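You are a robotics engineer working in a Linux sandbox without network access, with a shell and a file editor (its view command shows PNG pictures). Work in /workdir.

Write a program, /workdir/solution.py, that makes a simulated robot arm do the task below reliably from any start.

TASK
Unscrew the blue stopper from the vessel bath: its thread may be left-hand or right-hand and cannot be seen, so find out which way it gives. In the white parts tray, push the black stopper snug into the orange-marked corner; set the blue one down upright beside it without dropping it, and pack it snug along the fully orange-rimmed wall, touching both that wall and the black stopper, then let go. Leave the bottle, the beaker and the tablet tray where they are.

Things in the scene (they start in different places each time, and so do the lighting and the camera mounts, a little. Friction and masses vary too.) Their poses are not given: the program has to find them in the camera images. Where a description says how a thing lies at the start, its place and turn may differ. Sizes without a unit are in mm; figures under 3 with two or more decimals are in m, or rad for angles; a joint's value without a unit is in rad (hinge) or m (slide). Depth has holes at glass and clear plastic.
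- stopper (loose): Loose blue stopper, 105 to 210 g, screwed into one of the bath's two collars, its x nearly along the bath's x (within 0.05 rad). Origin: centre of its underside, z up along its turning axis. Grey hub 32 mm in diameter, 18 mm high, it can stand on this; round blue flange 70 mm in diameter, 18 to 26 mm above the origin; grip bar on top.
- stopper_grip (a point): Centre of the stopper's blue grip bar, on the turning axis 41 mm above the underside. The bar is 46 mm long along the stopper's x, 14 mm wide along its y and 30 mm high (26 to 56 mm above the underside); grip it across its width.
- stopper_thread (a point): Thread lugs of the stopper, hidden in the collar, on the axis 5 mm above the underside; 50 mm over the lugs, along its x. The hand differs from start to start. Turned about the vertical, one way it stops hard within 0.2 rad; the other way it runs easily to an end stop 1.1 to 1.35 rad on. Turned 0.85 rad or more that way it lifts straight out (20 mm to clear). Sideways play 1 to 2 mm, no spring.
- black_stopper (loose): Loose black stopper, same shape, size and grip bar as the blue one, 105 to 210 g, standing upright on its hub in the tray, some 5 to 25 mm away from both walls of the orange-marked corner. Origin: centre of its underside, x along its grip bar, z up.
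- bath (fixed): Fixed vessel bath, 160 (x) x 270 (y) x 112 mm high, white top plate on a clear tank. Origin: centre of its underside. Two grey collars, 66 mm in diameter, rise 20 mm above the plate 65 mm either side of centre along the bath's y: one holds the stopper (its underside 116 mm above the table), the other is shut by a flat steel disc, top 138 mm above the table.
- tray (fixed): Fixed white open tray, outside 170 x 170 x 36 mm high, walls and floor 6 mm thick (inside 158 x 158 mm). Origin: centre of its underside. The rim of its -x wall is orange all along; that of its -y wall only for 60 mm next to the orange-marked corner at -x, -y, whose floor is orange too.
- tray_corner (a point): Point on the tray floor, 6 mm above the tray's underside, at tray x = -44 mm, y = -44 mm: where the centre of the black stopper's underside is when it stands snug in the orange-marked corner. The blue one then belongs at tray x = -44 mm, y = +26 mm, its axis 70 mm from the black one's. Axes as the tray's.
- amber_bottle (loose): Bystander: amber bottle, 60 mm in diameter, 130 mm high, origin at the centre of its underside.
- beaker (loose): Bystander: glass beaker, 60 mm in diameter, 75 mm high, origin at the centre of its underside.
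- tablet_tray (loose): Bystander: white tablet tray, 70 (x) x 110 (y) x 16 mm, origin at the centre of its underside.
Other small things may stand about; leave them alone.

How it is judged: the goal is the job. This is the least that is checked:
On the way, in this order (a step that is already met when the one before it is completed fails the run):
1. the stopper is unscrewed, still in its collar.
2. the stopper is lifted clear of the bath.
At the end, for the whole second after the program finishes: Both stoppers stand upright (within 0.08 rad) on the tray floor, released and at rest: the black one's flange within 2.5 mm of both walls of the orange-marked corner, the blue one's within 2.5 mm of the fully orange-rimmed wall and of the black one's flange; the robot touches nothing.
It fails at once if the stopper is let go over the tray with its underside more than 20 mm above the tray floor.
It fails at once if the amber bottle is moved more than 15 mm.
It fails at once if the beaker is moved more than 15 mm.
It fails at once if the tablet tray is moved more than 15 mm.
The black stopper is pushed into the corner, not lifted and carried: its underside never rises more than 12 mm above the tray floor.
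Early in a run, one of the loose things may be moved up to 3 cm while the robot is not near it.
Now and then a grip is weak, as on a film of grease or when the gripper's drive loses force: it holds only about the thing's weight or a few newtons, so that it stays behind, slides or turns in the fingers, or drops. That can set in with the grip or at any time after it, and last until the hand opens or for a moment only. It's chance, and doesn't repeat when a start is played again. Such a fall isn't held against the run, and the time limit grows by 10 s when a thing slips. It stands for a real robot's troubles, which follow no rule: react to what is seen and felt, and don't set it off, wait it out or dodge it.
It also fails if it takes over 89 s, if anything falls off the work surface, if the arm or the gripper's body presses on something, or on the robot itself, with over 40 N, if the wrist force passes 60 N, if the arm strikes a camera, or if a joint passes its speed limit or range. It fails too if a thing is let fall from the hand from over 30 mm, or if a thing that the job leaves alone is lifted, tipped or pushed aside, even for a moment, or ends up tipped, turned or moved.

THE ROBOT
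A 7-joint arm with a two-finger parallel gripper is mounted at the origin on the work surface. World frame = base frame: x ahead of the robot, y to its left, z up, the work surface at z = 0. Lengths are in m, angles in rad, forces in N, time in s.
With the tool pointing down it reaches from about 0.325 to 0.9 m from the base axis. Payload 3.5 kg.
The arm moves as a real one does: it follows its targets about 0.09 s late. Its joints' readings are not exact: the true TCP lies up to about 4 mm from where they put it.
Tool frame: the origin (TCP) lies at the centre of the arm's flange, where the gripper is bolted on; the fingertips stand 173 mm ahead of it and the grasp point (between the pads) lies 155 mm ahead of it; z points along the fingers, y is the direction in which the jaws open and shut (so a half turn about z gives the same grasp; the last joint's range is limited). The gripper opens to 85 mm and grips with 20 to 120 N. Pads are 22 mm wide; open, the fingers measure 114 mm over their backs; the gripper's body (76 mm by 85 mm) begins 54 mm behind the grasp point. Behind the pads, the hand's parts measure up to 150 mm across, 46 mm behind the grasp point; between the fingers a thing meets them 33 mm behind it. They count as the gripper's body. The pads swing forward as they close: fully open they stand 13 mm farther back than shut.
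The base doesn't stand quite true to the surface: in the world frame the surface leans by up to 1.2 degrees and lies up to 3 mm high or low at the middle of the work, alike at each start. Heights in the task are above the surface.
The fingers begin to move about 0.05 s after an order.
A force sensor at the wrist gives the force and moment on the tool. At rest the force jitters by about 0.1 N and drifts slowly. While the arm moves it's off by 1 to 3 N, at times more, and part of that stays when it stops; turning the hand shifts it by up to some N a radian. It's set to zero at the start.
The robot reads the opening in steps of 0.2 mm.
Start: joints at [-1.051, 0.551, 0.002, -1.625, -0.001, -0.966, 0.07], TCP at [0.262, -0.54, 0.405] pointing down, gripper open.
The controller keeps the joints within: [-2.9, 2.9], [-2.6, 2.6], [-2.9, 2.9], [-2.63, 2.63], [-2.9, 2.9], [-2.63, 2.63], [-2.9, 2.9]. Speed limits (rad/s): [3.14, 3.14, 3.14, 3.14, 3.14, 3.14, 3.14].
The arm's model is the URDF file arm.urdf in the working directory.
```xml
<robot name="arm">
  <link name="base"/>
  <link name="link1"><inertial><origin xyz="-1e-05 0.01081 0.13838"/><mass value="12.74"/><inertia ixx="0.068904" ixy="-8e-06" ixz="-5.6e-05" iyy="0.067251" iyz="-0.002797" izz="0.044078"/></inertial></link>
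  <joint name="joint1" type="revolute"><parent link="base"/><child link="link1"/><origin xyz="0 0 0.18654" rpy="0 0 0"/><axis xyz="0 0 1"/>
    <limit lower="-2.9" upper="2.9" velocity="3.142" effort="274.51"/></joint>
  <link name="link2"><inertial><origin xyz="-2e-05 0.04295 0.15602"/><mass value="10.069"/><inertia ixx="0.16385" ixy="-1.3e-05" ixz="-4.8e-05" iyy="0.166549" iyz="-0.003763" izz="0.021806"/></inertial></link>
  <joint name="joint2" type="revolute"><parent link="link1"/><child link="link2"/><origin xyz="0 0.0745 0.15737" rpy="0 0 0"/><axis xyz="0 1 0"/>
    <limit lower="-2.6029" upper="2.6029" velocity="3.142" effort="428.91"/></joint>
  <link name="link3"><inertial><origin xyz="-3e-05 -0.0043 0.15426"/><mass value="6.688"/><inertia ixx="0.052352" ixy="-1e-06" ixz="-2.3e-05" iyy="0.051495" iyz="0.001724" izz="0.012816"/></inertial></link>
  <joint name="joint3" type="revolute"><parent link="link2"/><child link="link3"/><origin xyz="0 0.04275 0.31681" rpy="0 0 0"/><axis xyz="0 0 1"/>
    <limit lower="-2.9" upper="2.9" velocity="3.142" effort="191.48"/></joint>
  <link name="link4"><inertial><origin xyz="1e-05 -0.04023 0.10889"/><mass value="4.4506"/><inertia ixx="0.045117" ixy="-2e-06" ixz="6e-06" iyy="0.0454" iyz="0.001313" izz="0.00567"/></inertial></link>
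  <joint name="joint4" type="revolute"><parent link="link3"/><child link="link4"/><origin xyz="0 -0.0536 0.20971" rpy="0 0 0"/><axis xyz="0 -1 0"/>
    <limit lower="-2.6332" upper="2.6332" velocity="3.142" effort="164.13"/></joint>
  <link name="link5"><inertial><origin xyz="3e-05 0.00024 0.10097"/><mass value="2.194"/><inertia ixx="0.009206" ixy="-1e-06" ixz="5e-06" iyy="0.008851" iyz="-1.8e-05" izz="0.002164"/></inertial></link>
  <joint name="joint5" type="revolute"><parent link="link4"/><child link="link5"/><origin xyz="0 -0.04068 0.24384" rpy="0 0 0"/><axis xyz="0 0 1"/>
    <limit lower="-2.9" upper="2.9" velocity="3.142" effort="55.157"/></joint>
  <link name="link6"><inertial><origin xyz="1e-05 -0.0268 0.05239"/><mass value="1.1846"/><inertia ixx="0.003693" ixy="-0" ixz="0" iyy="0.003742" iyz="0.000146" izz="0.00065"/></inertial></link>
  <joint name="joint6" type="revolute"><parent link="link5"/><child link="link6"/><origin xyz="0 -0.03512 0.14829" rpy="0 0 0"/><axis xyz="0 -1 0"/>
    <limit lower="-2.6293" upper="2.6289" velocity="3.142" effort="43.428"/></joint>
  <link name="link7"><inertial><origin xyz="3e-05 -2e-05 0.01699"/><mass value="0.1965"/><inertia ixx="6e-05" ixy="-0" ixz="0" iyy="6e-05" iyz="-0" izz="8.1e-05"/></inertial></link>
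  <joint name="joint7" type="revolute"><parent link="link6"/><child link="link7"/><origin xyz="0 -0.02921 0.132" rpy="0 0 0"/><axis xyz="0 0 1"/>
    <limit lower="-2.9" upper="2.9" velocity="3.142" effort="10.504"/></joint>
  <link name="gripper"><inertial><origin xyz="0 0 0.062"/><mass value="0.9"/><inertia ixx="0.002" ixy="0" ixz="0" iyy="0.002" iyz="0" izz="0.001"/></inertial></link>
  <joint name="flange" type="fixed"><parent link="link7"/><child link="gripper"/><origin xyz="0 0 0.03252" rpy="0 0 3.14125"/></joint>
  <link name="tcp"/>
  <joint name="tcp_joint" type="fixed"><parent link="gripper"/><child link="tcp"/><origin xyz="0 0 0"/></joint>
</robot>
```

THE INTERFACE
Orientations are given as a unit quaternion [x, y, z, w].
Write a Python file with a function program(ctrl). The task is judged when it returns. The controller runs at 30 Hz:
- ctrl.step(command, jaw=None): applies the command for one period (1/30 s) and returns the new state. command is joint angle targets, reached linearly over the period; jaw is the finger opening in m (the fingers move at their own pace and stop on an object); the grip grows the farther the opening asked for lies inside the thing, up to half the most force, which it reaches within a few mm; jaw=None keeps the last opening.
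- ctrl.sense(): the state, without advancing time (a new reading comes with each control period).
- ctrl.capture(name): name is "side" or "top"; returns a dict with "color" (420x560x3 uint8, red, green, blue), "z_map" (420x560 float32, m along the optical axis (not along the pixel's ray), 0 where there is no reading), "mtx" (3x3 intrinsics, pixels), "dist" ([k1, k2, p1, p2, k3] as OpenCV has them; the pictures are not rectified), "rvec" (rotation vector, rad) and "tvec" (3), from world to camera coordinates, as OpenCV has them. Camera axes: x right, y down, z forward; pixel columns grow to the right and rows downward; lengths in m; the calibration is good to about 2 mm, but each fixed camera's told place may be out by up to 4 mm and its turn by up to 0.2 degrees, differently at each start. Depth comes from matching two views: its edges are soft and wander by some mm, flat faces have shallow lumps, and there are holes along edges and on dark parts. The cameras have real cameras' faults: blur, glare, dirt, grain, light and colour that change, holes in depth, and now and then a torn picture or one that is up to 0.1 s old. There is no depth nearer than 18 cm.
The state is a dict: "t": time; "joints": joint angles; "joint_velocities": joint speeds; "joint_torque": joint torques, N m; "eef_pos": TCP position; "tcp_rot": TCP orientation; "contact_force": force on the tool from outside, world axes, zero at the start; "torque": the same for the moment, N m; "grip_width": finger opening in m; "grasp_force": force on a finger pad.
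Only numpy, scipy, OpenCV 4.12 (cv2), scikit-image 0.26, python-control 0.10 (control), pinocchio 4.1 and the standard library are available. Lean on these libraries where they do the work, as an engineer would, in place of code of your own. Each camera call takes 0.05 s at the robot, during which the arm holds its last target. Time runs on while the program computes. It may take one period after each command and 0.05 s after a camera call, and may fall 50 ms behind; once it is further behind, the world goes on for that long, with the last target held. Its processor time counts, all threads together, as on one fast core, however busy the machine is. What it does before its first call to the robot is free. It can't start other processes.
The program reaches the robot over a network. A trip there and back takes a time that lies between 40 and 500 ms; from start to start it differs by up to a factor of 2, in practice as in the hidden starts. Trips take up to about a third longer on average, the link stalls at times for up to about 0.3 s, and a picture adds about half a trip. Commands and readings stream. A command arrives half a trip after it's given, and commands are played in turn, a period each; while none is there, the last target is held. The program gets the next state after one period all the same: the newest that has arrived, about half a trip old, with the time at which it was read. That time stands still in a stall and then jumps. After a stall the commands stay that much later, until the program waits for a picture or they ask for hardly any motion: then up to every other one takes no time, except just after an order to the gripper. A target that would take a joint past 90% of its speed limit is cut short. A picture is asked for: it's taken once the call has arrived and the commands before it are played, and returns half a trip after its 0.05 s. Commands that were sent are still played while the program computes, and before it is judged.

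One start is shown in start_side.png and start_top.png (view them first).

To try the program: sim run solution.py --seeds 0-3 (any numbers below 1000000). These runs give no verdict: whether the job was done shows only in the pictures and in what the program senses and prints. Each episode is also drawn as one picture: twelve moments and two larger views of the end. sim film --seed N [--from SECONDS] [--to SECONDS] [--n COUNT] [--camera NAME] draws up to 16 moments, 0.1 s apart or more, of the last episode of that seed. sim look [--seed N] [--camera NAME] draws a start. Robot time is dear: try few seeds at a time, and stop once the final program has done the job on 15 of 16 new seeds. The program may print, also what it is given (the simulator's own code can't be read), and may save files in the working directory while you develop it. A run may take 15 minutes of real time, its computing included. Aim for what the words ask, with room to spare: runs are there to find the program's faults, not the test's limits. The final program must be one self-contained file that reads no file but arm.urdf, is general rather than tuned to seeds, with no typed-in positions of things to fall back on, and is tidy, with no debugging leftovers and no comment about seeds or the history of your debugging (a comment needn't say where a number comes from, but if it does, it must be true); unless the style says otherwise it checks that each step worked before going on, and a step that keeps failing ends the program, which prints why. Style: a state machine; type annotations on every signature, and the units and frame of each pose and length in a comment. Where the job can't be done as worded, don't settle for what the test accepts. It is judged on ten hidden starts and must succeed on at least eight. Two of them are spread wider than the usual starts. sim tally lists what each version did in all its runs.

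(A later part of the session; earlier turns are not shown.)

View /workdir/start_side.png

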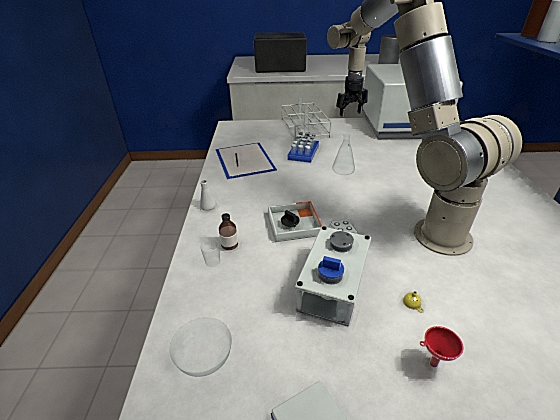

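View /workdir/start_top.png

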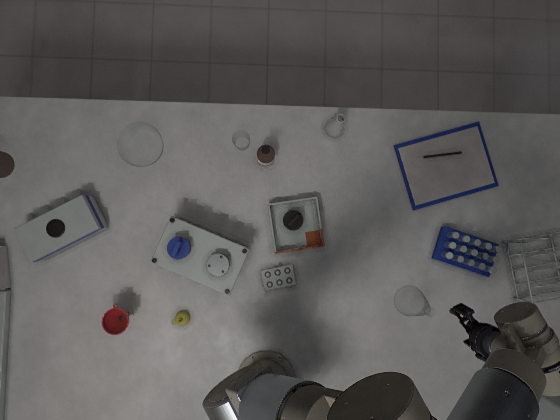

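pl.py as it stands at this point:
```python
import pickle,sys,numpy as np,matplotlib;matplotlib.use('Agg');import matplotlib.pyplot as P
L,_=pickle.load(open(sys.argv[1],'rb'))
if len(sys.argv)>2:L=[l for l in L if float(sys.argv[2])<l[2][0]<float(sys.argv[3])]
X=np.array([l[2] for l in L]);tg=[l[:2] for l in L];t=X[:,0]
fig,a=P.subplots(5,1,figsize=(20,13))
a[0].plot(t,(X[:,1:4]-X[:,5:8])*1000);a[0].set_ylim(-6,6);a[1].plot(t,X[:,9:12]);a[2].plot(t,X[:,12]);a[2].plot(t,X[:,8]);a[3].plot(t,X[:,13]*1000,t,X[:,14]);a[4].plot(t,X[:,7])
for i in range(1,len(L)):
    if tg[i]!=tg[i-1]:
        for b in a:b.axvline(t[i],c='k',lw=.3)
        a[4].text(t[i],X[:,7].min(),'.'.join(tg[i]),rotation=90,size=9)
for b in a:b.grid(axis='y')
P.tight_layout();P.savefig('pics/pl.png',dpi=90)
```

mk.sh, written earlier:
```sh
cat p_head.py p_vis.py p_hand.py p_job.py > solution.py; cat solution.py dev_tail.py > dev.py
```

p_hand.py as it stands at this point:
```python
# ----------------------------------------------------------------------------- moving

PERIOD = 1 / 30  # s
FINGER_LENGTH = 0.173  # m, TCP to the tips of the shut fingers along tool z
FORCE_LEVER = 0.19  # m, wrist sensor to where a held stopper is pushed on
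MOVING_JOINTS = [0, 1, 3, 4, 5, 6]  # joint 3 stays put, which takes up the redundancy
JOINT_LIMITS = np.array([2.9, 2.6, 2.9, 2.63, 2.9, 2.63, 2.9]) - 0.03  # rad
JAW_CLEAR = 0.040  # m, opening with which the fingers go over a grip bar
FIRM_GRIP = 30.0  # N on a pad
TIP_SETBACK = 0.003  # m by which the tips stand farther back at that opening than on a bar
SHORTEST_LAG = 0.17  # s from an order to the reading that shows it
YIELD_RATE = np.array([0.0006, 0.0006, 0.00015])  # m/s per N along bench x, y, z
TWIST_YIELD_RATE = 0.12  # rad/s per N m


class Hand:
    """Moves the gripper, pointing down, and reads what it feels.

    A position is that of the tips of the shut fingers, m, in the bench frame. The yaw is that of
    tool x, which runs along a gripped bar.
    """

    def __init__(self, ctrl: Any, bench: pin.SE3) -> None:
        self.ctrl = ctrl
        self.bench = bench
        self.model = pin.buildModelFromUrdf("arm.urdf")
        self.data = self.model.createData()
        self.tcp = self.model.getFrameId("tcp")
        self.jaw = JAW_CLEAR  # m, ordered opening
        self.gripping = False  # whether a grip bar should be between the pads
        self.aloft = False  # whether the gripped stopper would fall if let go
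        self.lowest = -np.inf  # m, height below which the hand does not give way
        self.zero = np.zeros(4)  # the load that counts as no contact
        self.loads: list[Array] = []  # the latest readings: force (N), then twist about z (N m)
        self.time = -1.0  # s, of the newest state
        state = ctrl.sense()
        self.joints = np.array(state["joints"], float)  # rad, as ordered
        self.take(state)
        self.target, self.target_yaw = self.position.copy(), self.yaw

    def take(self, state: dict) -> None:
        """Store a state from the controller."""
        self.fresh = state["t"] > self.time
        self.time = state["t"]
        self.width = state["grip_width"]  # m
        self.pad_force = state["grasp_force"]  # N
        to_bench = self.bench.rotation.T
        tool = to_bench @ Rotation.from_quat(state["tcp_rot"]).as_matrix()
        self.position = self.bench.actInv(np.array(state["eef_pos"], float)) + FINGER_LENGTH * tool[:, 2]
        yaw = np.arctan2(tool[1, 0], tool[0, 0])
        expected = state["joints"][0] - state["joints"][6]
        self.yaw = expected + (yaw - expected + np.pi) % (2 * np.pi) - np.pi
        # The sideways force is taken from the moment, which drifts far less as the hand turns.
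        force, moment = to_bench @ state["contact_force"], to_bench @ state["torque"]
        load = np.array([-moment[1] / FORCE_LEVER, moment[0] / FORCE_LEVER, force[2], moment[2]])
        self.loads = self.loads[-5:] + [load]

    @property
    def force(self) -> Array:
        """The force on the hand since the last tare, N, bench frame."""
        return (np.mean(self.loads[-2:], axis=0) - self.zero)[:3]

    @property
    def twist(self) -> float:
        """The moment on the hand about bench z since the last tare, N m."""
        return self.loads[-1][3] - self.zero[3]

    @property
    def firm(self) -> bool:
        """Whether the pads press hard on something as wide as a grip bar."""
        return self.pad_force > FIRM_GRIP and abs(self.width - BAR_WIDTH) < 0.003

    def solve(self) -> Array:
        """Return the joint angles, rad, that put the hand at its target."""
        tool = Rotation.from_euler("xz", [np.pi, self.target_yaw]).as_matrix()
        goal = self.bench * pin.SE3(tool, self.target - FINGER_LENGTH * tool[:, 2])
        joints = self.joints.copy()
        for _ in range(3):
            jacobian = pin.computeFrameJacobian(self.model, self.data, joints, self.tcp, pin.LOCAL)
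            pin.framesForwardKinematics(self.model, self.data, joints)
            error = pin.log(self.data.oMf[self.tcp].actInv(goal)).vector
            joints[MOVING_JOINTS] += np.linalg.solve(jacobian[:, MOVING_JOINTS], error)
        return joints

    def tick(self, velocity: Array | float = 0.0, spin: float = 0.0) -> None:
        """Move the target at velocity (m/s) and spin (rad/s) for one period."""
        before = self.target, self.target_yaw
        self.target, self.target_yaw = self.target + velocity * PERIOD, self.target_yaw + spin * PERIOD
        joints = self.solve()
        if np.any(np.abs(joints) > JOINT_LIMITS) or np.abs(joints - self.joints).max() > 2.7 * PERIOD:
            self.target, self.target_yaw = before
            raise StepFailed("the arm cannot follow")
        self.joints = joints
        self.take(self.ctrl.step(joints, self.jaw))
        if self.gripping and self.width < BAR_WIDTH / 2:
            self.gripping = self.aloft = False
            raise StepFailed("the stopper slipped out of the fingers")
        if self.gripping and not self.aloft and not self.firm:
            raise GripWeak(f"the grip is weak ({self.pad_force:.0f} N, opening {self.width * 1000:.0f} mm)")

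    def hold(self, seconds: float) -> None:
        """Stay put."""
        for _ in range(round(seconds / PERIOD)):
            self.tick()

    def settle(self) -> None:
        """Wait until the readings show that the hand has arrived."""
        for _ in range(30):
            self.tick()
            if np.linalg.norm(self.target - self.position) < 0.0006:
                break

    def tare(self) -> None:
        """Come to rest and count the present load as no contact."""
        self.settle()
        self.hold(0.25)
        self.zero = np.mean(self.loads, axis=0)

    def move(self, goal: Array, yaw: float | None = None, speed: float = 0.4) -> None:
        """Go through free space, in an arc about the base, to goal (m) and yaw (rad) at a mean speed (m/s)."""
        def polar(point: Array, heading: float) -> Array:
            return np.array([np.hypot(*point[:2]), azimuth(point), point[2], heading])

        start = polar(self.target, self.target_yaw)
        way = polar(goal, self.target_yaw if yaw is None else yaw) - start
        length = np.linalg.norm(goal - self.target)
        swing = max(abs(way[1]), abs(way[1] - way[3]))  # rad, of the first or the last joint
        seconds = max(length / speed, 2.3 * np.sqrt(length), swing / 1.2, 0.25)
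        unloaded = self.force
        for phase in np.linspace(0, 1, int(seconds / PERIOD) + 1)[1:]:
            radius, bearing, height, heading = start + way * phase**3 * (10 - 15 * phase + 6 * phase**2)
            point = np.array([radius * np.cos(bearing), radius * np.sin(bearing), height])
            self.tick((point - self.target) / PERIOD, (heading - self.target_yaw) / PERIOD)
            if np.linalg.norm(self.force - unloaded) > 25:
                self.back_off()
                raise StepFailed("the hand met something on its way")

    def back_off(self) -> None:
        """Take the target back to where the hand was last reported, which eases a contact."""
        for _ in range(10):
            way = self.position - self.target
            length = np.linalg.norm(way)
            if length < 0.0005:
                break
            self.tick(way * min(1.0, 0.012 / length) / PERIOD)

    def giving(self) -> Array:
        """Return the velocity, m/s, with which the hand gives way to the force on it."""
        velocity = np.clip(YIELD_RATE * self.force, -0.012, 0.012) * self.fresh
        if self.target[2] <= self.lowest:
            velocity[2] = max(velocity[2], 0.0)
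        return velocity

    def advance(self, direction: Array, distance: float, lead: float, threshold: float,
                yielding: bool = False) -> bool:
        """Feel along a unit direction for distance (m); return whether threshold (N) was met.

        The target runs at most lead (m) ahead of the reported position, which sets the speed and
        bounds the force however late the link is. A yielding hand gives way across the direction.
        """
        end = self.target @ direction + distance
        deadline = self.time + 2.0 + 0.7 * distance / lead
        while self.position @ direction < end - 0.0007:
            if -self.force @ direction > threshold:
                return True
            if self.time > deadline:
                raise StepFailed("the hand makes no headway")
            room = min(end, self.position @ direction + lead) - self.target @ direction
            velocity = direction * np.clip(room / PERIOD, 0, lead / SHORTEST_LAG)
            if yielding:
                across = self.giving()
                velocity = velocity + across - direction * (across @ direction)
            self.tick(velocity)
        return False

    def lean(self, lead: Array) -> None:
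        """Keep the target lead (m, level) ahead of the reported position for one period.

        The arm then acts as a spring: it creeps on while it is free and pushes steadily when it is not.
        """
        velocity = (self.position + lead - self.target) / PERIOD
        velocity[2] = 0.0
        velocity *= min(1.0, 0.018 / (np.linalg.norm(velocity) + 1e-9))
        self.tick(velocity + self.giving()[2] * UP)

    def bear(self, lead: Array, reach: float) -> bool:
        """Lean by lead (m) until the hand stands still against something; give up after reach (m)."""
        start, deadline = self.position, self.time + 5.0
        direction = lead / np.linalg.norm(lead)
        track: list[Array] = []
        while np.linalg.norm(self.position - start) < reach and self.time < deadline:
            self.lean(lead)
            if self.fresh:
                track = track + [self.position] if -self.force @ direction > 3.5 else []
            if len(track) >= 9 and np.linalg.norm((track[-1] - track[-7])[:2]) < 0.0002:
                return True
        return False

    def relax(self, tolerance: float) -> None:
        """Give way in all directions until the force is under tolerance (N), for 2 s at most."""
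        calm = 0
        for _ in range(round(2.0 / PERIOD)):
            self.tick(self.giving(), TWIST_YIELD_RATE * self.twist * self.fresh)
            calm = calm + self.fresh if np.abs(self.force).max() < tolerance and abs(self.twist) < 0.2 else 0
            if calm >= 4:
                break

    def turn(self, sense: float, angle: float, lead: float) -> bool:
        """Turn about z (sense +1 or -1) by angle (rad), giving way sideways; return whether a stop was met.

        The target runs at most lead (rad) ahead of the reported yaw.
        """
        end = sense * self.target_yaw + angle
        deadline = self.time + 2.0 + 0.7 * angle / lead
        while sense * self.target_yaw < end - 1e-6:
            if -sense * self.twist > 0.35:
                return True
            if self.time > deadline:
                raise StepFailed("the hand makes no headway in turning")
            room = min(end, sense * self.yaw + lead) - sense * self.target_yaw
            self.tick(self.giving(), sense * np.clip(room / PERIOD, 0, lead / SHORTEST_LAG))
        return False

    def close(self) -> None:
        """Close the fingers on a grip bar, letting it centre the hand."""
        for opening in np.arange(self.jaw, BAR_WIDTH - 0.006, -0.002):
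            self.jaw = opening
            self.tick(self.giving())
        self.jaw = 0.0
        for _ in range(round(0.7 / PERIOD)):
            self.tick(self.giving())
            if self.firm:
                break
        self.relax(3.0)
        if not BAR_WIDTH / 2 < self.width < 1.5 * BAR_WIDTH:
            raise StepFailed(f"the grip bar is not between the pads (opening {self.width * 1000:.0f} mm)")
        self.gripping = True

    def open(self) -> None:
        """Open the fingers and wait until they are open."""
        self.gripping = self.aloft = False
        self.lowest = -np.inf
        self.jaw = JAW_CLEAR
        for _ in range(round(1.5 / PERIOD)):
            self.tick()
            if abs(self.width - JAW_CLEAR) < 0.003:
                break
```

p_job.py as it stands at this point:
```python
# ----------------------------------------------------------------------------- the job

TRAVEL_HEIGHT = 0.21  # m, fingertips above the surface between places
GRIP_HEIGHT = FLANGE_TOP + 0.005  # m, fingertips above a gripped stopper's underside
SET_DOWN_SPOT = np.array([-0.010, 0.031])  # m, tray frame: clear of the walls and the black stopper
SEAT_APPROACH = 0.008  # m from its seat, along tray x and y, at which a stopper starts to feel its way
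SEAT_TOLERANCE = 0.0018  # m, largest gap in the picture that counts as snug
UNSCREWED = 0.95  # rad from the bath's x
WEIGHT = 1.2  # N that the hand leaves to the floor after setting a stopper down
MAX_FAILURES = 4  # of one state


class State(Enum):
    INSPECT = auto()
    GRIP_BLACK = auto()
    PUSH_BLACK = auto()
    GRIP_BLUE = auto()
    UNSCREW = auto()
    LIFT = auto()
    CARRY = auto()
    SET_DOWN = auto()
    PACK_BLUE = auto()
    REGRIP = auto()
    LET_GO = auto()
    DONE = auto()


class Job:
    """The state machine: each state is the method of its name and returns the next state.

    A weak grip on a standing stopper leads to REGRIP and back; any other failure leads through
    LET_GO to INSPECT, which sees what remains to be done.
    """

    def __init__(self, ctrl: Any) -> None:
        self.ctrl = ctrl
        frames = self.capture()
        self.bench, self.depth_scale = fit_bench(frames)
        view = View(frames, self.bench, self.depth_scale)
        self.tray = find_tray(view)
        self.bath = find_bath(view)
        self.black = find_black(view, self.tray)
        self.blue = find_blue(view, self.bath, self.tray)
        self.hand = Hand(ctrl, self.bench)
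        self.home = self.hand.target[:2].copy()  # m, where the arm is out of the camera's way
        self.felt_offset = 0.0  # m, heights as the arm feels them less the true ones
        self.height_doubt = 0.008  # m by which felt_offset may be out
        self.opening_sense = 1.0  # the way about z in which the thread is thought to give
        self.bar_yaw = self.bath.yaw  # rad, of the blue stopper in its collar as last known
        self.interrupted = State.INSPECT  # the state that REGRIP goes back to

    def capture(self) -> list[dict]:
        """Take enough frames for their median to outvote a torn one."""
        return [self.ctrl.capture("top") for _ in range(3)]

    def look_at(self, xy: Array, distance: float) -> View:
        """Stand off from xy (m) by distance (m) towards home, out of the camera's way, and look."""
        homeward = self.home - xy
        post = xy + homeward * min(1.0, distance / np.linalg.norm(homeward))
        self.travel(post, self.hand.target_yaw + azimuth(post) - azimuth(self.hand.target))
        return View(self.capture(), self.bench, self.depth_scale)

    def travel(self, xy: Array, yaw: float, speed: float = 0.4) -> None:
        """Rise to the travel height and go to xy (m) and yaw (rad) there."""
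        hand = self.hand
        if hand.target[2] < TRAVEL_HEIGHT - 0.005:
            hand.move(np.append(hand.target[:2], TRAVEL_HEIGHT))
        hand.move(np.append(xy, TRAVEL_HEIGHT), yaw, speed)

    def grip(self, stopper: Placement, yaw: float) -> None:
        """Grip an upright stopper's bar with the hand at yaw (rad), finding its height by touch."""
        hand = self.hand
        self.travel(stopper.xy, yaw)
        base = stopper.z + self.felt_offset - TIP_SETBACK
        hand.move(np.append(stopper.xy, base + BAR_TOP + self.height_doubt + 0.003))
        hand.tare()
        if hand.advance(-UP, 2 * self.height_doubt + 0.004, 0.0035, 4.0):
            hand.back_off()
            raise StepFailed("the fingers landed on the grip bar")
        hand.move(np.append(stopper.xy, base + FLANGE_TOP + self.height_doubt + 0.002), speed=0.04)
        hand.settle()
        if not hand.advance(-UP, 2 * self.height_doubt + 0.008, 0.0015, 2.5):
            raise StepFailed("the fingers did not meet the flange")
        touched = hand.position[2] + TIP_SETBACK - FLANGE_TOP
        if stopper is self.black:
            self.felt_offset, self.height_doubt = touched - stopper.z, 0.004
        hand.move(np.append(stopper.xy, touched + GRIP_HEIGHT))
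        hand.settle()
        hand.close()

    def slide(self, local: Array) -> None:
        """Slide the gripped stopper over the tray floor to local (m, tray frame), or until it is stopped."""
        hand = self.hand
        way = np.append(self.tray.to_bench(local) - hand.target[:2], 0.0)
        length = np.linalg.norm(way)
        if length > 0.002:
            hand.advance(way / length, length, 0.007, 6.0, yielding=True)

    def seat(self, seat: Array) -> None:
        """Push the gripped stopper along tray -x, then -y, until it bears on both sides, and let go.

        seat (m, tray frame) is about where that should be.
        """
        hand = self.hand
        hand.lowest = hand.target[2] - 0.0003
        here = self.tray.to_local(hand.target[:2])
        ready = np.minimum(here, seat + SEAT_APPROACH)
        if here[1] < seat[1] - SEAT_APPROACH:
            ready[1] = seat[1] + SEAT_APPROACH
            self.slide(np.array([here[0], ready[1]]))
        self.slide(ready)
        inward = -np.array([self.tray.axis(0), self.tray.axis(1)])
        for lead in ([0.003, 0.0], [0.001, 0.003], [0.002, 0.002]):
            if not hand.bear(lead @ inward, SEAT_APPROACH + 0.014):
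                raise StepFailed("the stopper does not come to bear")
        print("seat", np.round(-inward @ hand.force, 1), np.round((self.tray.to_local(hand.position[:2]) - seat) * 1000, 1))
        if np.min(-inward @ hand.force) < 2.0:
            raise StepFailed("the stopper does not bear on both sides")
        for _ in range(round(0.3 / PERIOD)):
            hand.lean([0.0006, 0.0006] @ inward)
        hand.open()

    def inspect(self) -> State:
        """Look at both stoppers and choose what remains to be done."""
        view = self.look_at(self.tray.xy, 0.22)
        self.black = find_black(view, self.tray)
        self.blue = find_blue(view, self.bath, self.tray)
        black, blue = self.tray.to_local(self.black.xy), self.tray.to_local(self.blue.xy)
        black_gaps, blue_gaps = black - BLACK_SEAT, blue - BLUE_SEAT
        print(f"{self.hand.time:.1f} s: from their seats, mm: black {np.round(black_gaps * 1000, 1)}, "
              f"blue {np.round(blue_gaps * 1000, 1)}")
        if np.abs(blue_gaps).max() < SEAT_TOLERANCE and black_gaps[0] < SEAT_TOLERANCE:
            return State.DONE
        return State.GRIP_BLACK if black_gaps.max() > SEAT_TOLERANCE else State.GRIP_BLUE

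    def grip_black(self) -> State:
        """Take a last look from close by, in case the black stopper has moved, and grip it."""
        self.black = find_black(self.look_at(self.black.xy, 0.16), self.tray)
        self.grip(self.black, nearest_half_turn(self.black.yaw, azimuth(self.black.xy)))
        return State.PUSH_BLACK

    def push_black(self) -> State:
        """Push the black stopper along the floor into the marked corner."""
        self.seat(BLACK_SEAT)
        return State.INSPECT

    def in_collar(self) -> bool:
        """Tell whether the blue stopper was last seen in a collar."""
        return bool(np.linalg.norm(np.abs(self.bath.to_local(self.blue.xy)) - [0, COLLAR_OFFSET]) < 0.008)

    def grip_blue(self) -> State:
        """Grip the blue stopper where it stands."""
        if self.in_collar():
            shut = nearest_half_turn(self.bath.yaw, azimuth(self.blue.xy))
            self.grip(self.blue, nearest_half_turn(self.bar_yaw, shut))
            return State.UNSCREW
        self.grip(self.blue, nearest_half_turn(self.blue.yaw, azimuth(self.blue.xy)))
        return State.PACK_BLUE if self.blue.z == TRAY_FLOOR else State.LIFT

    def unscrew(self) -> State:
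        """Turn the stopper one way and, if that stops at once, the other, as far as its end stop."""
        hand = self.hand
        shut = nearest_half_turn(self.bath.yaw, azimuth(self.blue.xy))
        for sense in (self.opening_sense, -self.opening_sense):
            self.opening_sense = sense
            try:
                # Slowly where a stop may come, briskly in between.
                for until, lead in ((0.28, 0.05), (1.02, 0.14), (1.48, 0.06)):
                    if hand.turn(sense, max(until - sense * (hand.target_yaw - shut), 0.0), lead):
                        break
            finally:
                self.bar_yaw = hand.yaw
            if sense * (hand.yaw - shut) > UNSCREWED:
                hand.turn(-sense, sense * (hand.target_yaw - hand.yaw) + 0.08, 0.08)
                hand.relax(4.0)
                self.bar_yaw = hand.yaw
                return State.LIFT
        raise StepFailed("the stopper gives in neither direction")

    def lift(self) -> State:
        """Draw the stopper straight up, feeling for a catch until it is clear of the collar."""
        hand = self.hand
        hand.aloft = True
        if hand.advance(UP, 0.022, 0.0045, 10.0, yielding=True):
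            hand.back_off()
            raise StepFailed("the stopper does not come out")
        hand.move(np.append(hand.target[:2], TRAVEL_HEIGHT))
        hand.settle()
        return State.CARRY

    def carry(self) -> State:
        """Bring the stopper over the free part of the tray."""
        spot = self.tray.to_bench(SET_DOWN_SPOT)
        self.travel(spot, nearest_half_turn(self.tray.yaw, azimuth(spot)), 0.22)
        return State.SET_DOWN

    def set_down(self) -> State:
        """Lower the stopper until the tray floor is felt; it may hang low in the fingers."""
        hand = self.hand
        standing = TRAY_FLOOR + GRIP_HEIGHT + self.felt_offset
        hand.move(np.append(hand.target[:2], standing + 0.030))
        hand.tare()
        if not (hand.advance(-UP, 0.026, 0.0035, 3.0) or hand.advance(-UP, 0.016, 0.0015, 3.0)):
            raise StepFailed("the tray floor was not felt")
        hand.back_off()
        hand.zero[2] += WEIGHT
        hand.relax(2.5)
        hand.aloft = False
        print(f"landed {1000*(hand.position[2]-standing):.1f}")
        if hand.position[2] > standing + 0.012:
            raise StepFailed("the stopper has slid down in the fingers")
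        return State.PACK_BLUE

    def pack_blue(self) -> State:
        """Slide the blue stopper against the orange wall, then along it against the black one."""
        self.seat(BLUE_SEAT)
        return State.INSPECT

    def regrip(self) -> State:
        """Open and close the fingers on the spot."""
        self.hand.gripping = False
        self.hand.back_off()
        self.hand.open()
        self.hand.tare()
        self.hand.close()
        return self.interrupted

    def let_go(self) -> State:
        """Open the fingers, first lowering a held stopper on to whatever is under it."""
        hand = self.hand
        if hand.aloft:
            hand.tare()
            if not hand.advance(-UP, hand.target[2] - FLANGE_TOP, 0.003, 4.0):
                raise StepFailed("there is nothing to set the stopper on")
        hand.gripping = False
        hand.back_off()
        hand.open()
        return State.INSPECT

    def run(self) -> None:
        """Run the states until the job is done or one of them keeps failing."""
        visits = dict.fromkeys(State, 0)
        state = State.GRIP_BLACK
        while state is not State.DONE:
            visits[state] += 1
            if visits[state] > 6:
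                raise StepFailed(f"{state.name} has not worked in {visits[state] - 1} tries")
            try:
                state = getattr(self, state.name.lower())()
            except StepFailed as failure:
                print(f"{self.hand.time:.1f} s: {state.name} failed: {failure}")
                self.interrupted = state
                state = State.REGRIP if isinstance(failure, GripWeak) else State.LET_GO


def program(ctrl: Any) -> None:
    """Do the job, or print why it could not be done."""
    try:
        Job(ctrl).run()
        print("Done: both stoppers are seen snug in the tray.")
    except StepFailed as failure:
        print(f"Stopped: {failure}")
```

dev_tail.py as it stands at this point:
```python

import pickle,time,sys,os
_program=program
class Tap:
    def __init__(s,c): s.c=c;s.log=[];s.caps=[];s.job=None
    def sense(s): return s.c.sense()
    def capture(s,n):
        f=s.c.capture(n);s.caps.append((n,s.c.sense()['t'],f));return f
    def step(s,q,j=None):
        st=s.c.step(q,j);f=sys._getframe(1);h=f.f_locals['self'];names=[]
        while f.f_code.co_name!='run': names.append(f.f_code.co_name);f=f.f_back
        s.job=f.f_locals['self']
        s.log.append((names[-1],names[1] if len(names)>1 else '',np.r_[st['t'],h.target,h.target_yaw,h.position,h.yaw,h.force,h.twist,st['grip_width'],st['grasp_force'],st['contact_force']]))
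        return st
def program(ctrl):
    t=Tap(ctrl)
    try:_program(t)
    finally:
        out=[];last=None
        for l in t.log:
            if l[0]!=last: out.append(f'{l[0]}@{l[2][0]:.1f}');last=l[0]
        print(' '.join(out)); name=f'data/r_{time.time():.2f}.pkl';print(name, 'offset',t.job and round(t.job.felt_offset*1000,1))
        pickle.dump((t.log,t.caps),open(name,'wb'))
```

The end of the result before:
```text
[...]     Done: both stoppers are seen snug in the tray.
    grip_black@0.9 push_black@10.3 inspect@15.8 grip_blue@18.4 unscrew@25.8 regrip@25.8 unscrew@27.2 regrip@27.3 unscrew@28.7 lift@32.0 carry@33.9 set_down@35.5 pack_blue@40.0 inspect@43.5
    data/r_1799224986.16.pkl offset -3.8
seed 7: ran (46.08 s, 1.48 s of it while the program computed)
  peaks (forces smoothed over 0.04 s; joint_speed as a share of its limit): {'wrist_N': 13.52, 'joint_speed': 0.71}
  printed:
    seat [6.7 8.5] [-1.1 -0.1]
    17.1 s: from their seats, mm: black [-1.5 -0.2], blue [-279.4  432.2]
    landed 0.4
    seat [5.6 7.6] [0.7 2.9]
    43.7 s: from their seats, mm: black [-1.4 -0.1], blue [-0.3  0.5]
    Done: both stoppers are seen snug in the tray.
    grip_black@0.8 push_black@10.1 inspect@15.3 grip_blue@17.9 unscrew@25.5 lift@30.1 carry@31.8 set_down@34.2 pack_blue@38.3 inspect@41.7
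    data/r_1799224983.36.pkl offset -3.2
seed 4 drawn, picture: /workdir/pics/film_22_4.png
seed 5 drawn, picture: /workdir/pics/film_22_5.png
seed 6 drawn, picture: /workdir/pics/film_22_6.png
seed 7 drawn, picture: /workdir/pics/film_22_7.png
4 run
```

```bash
cd /workdir; python3 pl.py data/r_1799224983.26.pkl; cp pics/pl.png pics/pl1.png; python3 pl.py data/r_1799224986.16.pkl; python3 - <<'E'
import pickle,glob,cv2,numpy as np
rows=[]
for f in sorted(glob.glob('data/r_*')):
    C=pickle.load(open(f,'rb'))[1]; rows.append(np.hstack([C[i][2]['color'][90:390,100:560] for i in (4,7,10)]))
cv2.imwrite('pics/d.png',np.vstack(rows)[...,::-1])
E
```

View /workdir/pics/pl1.png

View /workdir/pics/pl.png

View /workdir/pics/d.png

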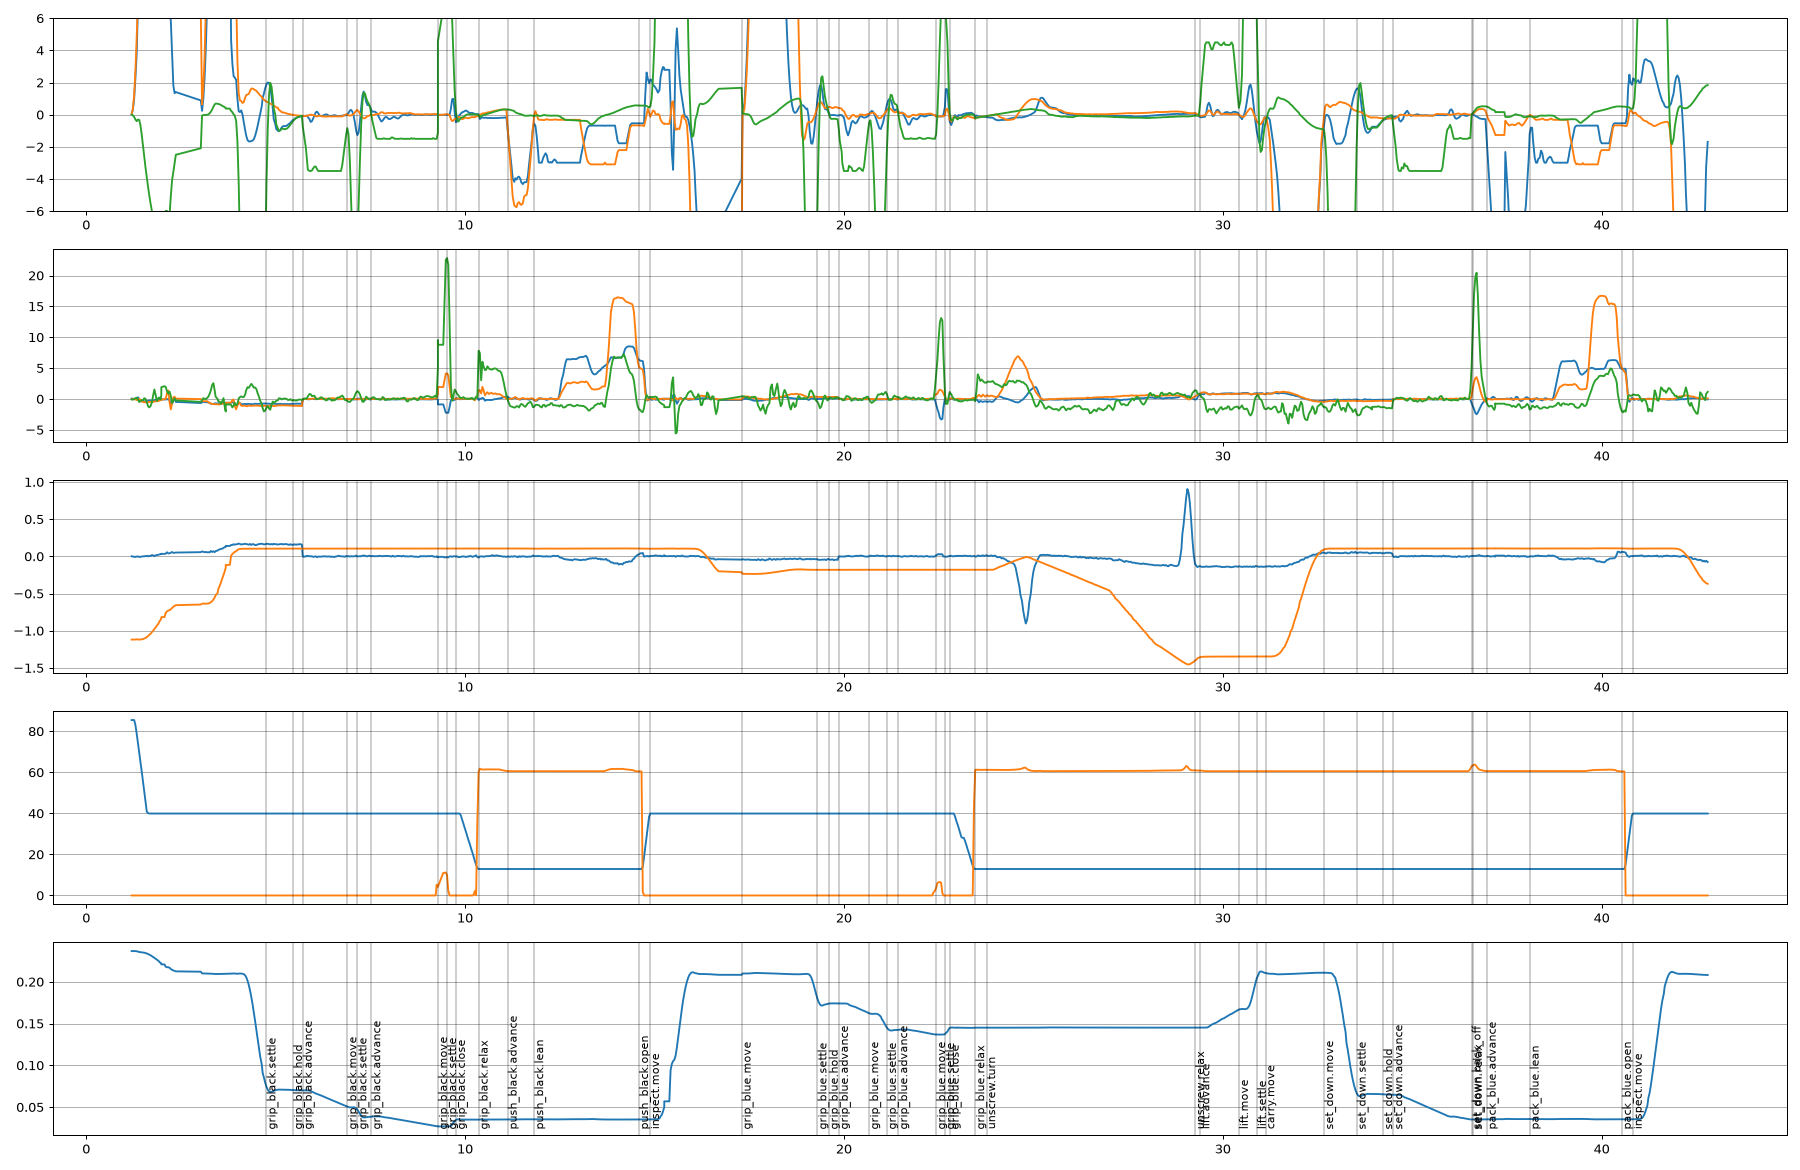

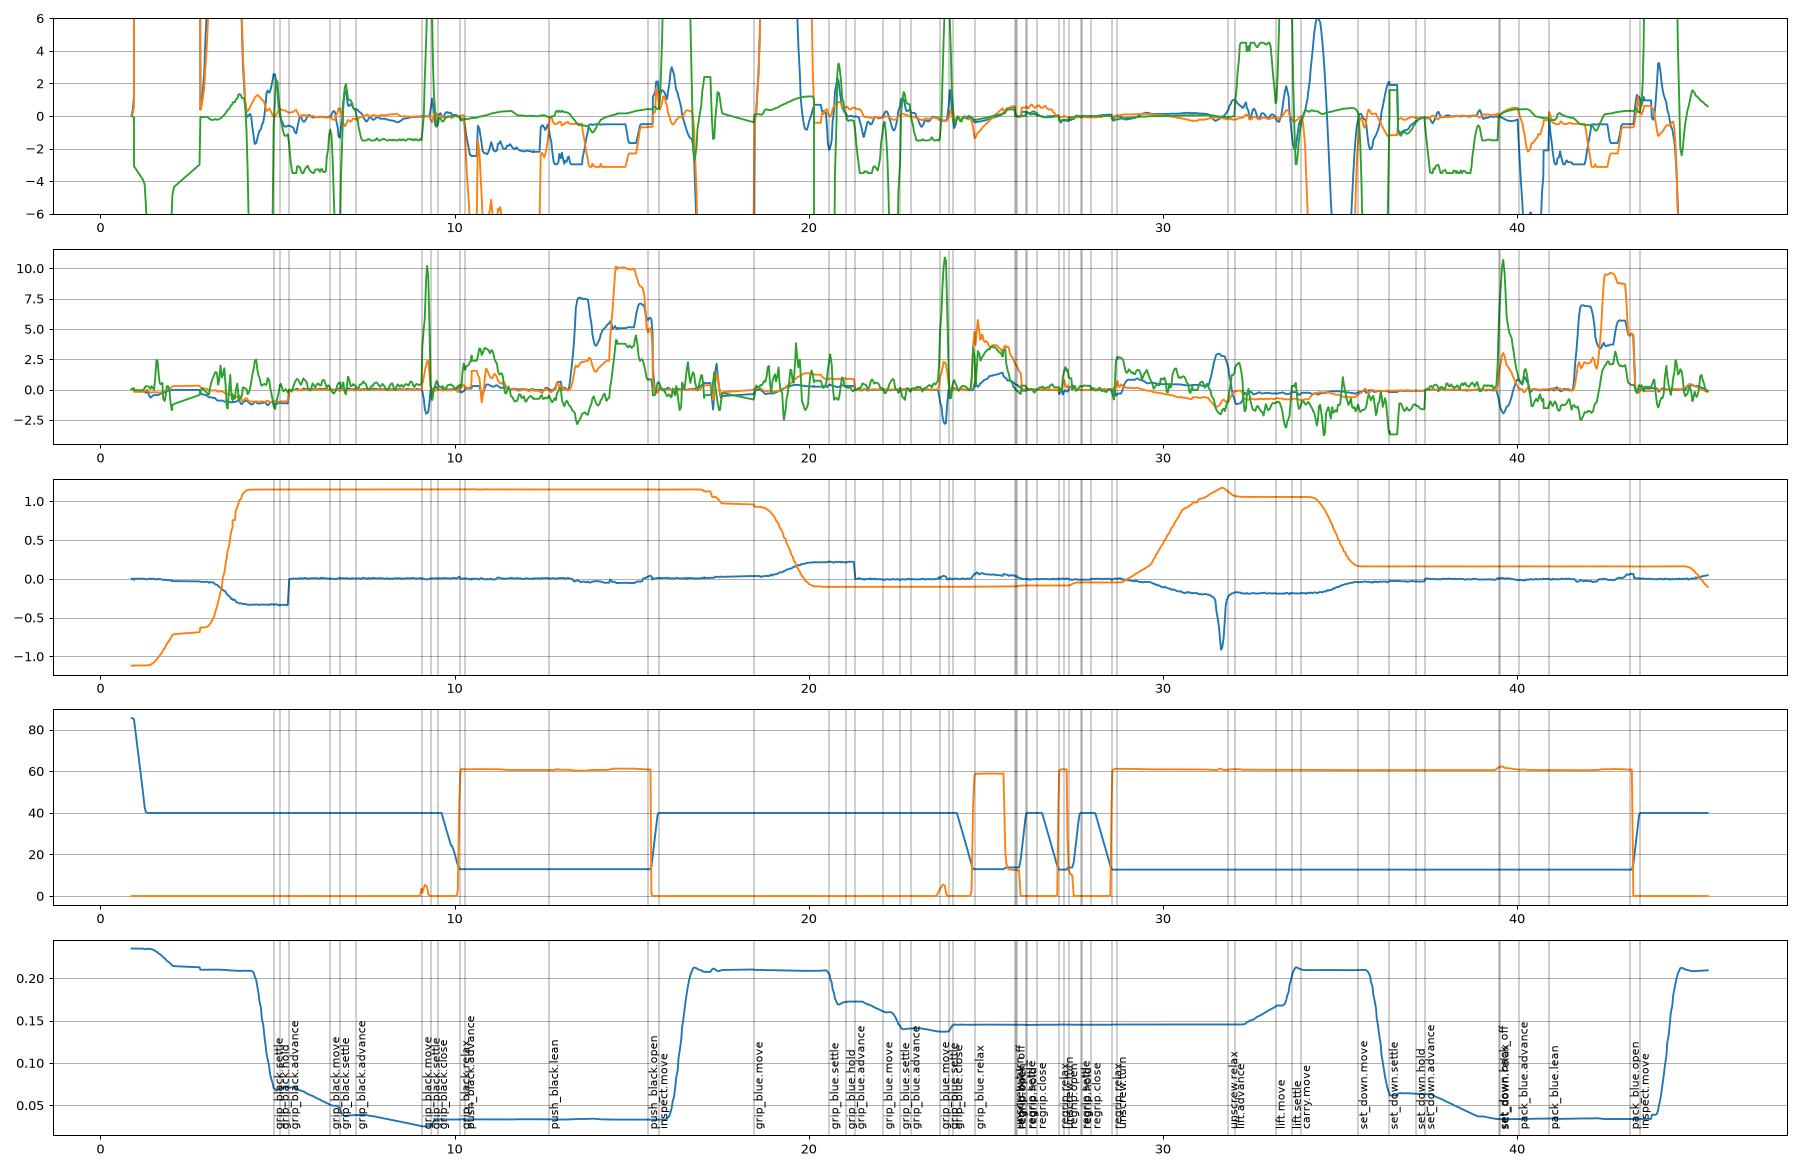

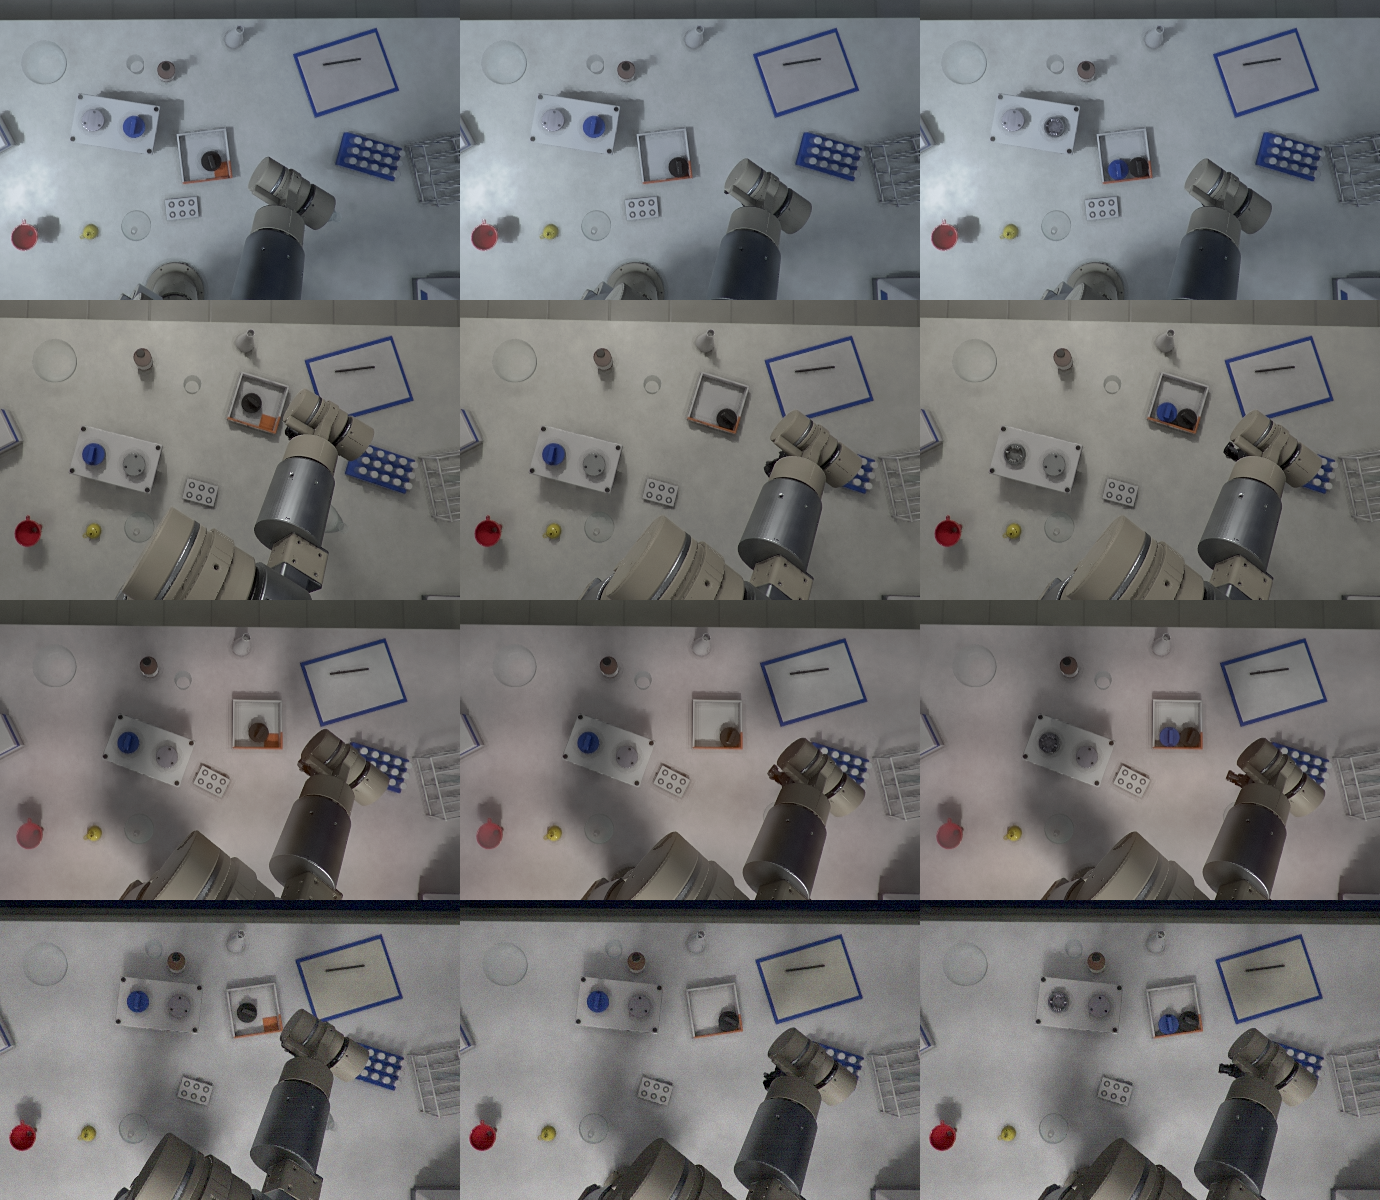

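```bash
cd /workdir; python3 - <<'E'
s=open('p_hand.py').read()
s=s.replace('''    def lean(''','''    def descend(self, distance: float, most: float) -> bool:
        """Feel down for distance (m), so slowly that a contact stays near most (N); return whether one came."""
        stiffness = VERTICAL_STIFFNESS / (self.target[:2] @ self.target[:2])
        return self.advance(-UP, distance, float(np.clip(most / stiffness, 0.001, 0.004)), 3.0)

    def lean(''')
s=s.replace('''YIELD_RATE = np''','''VERTICAL_STIFFNESS = 3000.0  # N/m at 1 m from the base; it grows as the inverse square of the reach
TWIST_DRIFT = 0.5  # N m per rad turned, the most that is put down to the sensor
YIELD_RATE = np''',1)
s=s.replace('''            self.tick(self.giving(), sense * np.clip(room / PERIOD, 0, lead / SHORTEST_LAG))
''','''            before = self.yaw
            self.tick(self.giving(), sense * np.clip(room / PERIOD, 0, lead / SHORTEST_LAG))
            drift = TWIST_DRIFT * abs(self.yaw - before)
            self.zero[3] += np.clip(self.twist, -drift, drift)
''')
open('p_hand.py','w').write(s)
s=open('p_job.py').read()
s=s.replace('hand.advance(-UP, 2 * self.height_doubt + 0.004, 0.0035, 4.0)','hand.descend(2 * self.height_doubt + 0.004, WARY)')
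s=s.replace('hand.advance(-UP, 2 * self.height_doubt + 0.008, 0.0015, 2.5)','hand.descend(2 * self.height_doubt + 0.008, GENTLE)')
s=s.replace('hand.advance(-UP, 0.026, 0.0035, 3.0) or hand.advance(-UP, 0.016, 0.0015, 3.0)','hand.descend(0.026, WARY) or hand.descend(0.016, GENTLE)')
s=s.replace('hand.advance(-UP, hand.target[2] - FLANGE_TOP, 0.003, 4.0)','hand.descend(hand.target[2] - FLANGE_TOP, WARY)')
s=s.replace('MAX_FAILURES =','''GENTLE = 13.0  # N, for a contact that is expected
WARY = 33.0  # N, for one that should not come
MAX_FAILURES =''')
s=s.replace('self.look_at(self.black.xy, 0.16)','self.look_at(self.black.xy, 0.18)')
open('p_job.py','w').write(s)
s=open('dev_tail.py').read()
s=s.replace("        print(' '.join(out));","""        w=[(l[0],round(l[2][0],1),round(l[2][14])) for l in t.log if 1<l[2][14]<30 and .010<l[2][13]<.0175 and l[1] not in('close','open')]
        print('weak',w[:1],w[-1:],len(w))
        print(' '.join(out));""")
open('dev_tail.py','w').write(s)
E
mv data/r_* old; sh mk.sh; sim run dev.py --seeds 8-15 | grep -v drawn
```

```text
seed 8: ran (45.72 s, 1.23 s of it while the program computed)
  peaks (forces smoothed over 0.04 s; joint_speed as a share of its limit): {'wrist_N': 15.0, 'joint_speed': 0.56}
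  printed:
    seat [ 6.4 10.1] [-1.6  1.2]
    17.5 s: from their seats, mm: black [-0.6 -0.1], blue [-144.3  380. ]
    landed 0.2
    seat [5.8 7.6] [-0.3  2.3]
    43.6 s: from their seats, mm: black [-0.3 -0.9], blue [-0.7 -0.5]
    Done: both stoppers are seen snug in the tray.
    weak [] [] 0
    grip_black@1.1 push_black@10.8 inspect@15.7 grip_blue@18.3 unscrew@25.7 lift@30.0 carry@31.9 set_down@33.7 pack_blue@37.8 inspect@41.6
    data/r_1799225127.04.pkl offset -2.5
seed 9: ran (42.77 s, 1.77 s of it while the program computed)
  peaks (forces smoothed over 0.04 s; joint_speed as a share of its limit): {'wrist_N': 13.65, 'joint_speed': 0.53}
  printed:
    seat [8.  8.8] [-4.2 -1.1]
    16.8 s: from their seats, mm: black [-0.9 -0.8], blue [113.9 307.4]
    landed 0.5
    seat [7.6 8.7] [0.7 0.2]
    40.5 s: from their seats, mm: black [-1.1 -0.8], blue [-0.6 -0.1]
    Done: both stoppers are seen snug in the tray.
    weak [] [] 0
    grip_black@1.1 push_black@10.0 inspect@15.0 grip_blue@17.6 unscrew@23.9 lift@27.7 carry@29.5 set_down@30.9 pack_blue@35.1 inspect@38.6
    data/r_1799225126.68.pkl offset -2.8
seed 10: ran (44.73 s, 1.2 s of it while the program computed)
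  peaks (forces smoothed over 0.04 s; joint_speed as a share of its limit): {'wrist_N': 14.94, 'joint_speed': 0.73}
  printed:
    seat [7.1 8.1] [0.4 1.2]
    16.8 s: from their seats, mm: black [-1.  -1.3], blue [-41.4 329.8]
    landed 0.3
    seat [6.7 7.6] [2.9 1.2]
    42.8 s: from their seats, mm: black [-1.  -1.3], blue [-0.2 -0.5]
    Done: both stoppers are seen snug in the tray.
    weak [] [] 0
    grip_black@0.9 push_black@10.6 inspect@15.0 grip_blue@17.6 unscrew@23.9 lift@29.7 carry@31.8 set_down@33.4 pack_blue@37.4 inspect@40.9
    data/r_1799225128.16.pkl offset -2.4
seed 11: ran (45.75 s, 1.19 s of it while the program computed)
  peaks (forces smoothed over 0.04 s; joint_speed as a share of its limit): {'wrist_N': 13.09, 'joint_speed': 0.54}
  printed:
    seat [7.9 7.3] [4.4 1.6]
    16.9 s: from their seats, mm: black [-0.9 -0.3], blue [-29.1 493.2]
    landed 0.5
    seat [7.2 7.1] [0.9 1.6]
    43.8 s: from their seats, mm: black [-0.7  0. ], blue [-0.8  0.1]
    Done: both stoppers are seen snug in the tray.
    weak [] [] 0
    grip_black@1.3 push_black@10.9 inspect@15.1 grip_blue@17.7 unscrew@25.7 lift@29.7 carry@31.8 set_down@34.0 pack_blue@38.0 inspect@41.8
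    data/r_1799225130.94.pkl offset -3.0
seed 12: ran (46.0 s, 1.09 s of it while the program computed)
  peaks (forces smoothed over 0.04 s; joint_speed as a share of its limit): {'wrist_N': 14.56, 'joint_speed': 0.55}
  printed:
    seat [6.4 8. ] [-0.9 -0.2]
    16.8 s: from their seats, mm: black [-1.3 -0.4], blue [-100.9  424.9]
    24.7 s: UNSCREW failed: the grip is weak (29 N, opening 14 mm)
    landed 0.5
    seat [6.4 8. ] [ 2.2 -1.2]
    44.1 s: from their seats, mm: black [-1.  -1.6], blue [-0.4 -0.1]
    Done: both stoppers are seen snug in the tray.
    weak [('unscrew', np.float64(24.7), 29)] [('unscrew', np.float64(24.7), 29)] 1
    grip_black@0.8 push_black@10.0 inspect@15.0 grip_blue@17.4 unscrew@23.8 regrip@24.7 unscrew@26.3 lift@30.5 carry@32.3 set_down@34.3 pack_blue@38.5 inspect@42.1
    data/r_1799225206.78.pkl offset -2.5
seed 13: ran (47.08 s, 0.82 s of it while the program computed)
  peaks (forces smoothed over 0.04 s; joint_speed as a share of its limit): {'wrist_N': 15.2, 'joint_speed': 0.72}
  printed:
    seat [7.7 9.3] [-0.9 -0.2]
    17.6 s: from their seats, mm: black [-0.7 -0.2], blue [ 93.  381.7]
    landed 0.7
    seat [6.9 9.2] [0.6 0.7]
    45.1 s: from their seats, mm: black [-0.8 -0.3], blue [-0.3  0.2]
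    Done: both stoppers are seen snug in the tray.
    weak [] [] 0
    grip_black@0.8 push_black@10.6 inspect@15.9 grip_blue@18.6 unscrew@25.7 lift@31.4 carry@33.4 set_down@35.1 pack_blue@39.1 inspect@43.2
    data/r_1799225210.99.pkl offset -2.9
seed 14: ran (45.63 s, 0.97 s of it while the program computed)
  peaks (forces smoothed over 0.04 s; joint_speed as a share of its limit): {'wrist_N': 14.68, 'joint_speed': 0.72}
  printed:
    12.4 s: PUSH_BLACK failed: the grip is weak (28 N, opening 14 mm)
    seat [7.4 8.4] [-1.3  0.7]
    18.7 s: from their seats, mm: black [-1.2 -0.5], blue [-54.3 226. ]
    landed 0.4
    seat [7.5 8.4] [-0.3 -2.1]
    43.7 s: from their seats, mm: black [-1.  -1.7], blue [-0.3  0. ]
    Done: both stoppers are seen snug in the tray.
    weak [('push_black', np.float64(12.4), 28)] [('regrip', np.float64(12.6), 28)] 6
    grip_black@1.0 push_black@10.5 regrip@12.5 push_black@14.0 inspect@16.9 grip_blue@19.4 unscrew@26.1 lift@31.1 carry@32.9 set_down@34.0 pack_blue@38.1 inspect@41.8
    data/r_1799225210.44.pkl offset -2.8
seed 15: ran (45.36 s, 0.74 s of it while the program computed)
  peaks (forces smoothed over 0.04 s; joint_speed as a share of its limit): {'wrist_N': 14.88, 'joint_speed': 0.66}
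  printed:
    seat [10.  10.8] [ 1.  -2.1]
    17.3 s: from their seats, mm: black [-0.   0.1], blue [ 82.6 369.8]
    landed 0.2
    seat [ 9.2 11.7] [ 0.8 -2.1]
    43.4 s: from their seats, mm: black [ 0.2 -0.1], blue [-0.1 -0.5]
    Done: both stoppers are seen snug in the tray.
    weak [] [] 0
    grip_black@0.7 push_black@11.2 inspect@15.5 grip_blue@17.9 unscrew@24.8 lift@28.5 carry@30.3 set_down@31.9 pack_blue@37.6 inspect@41.4
    data/r_1799225209.67.pkl offset -2.1
8 run
```

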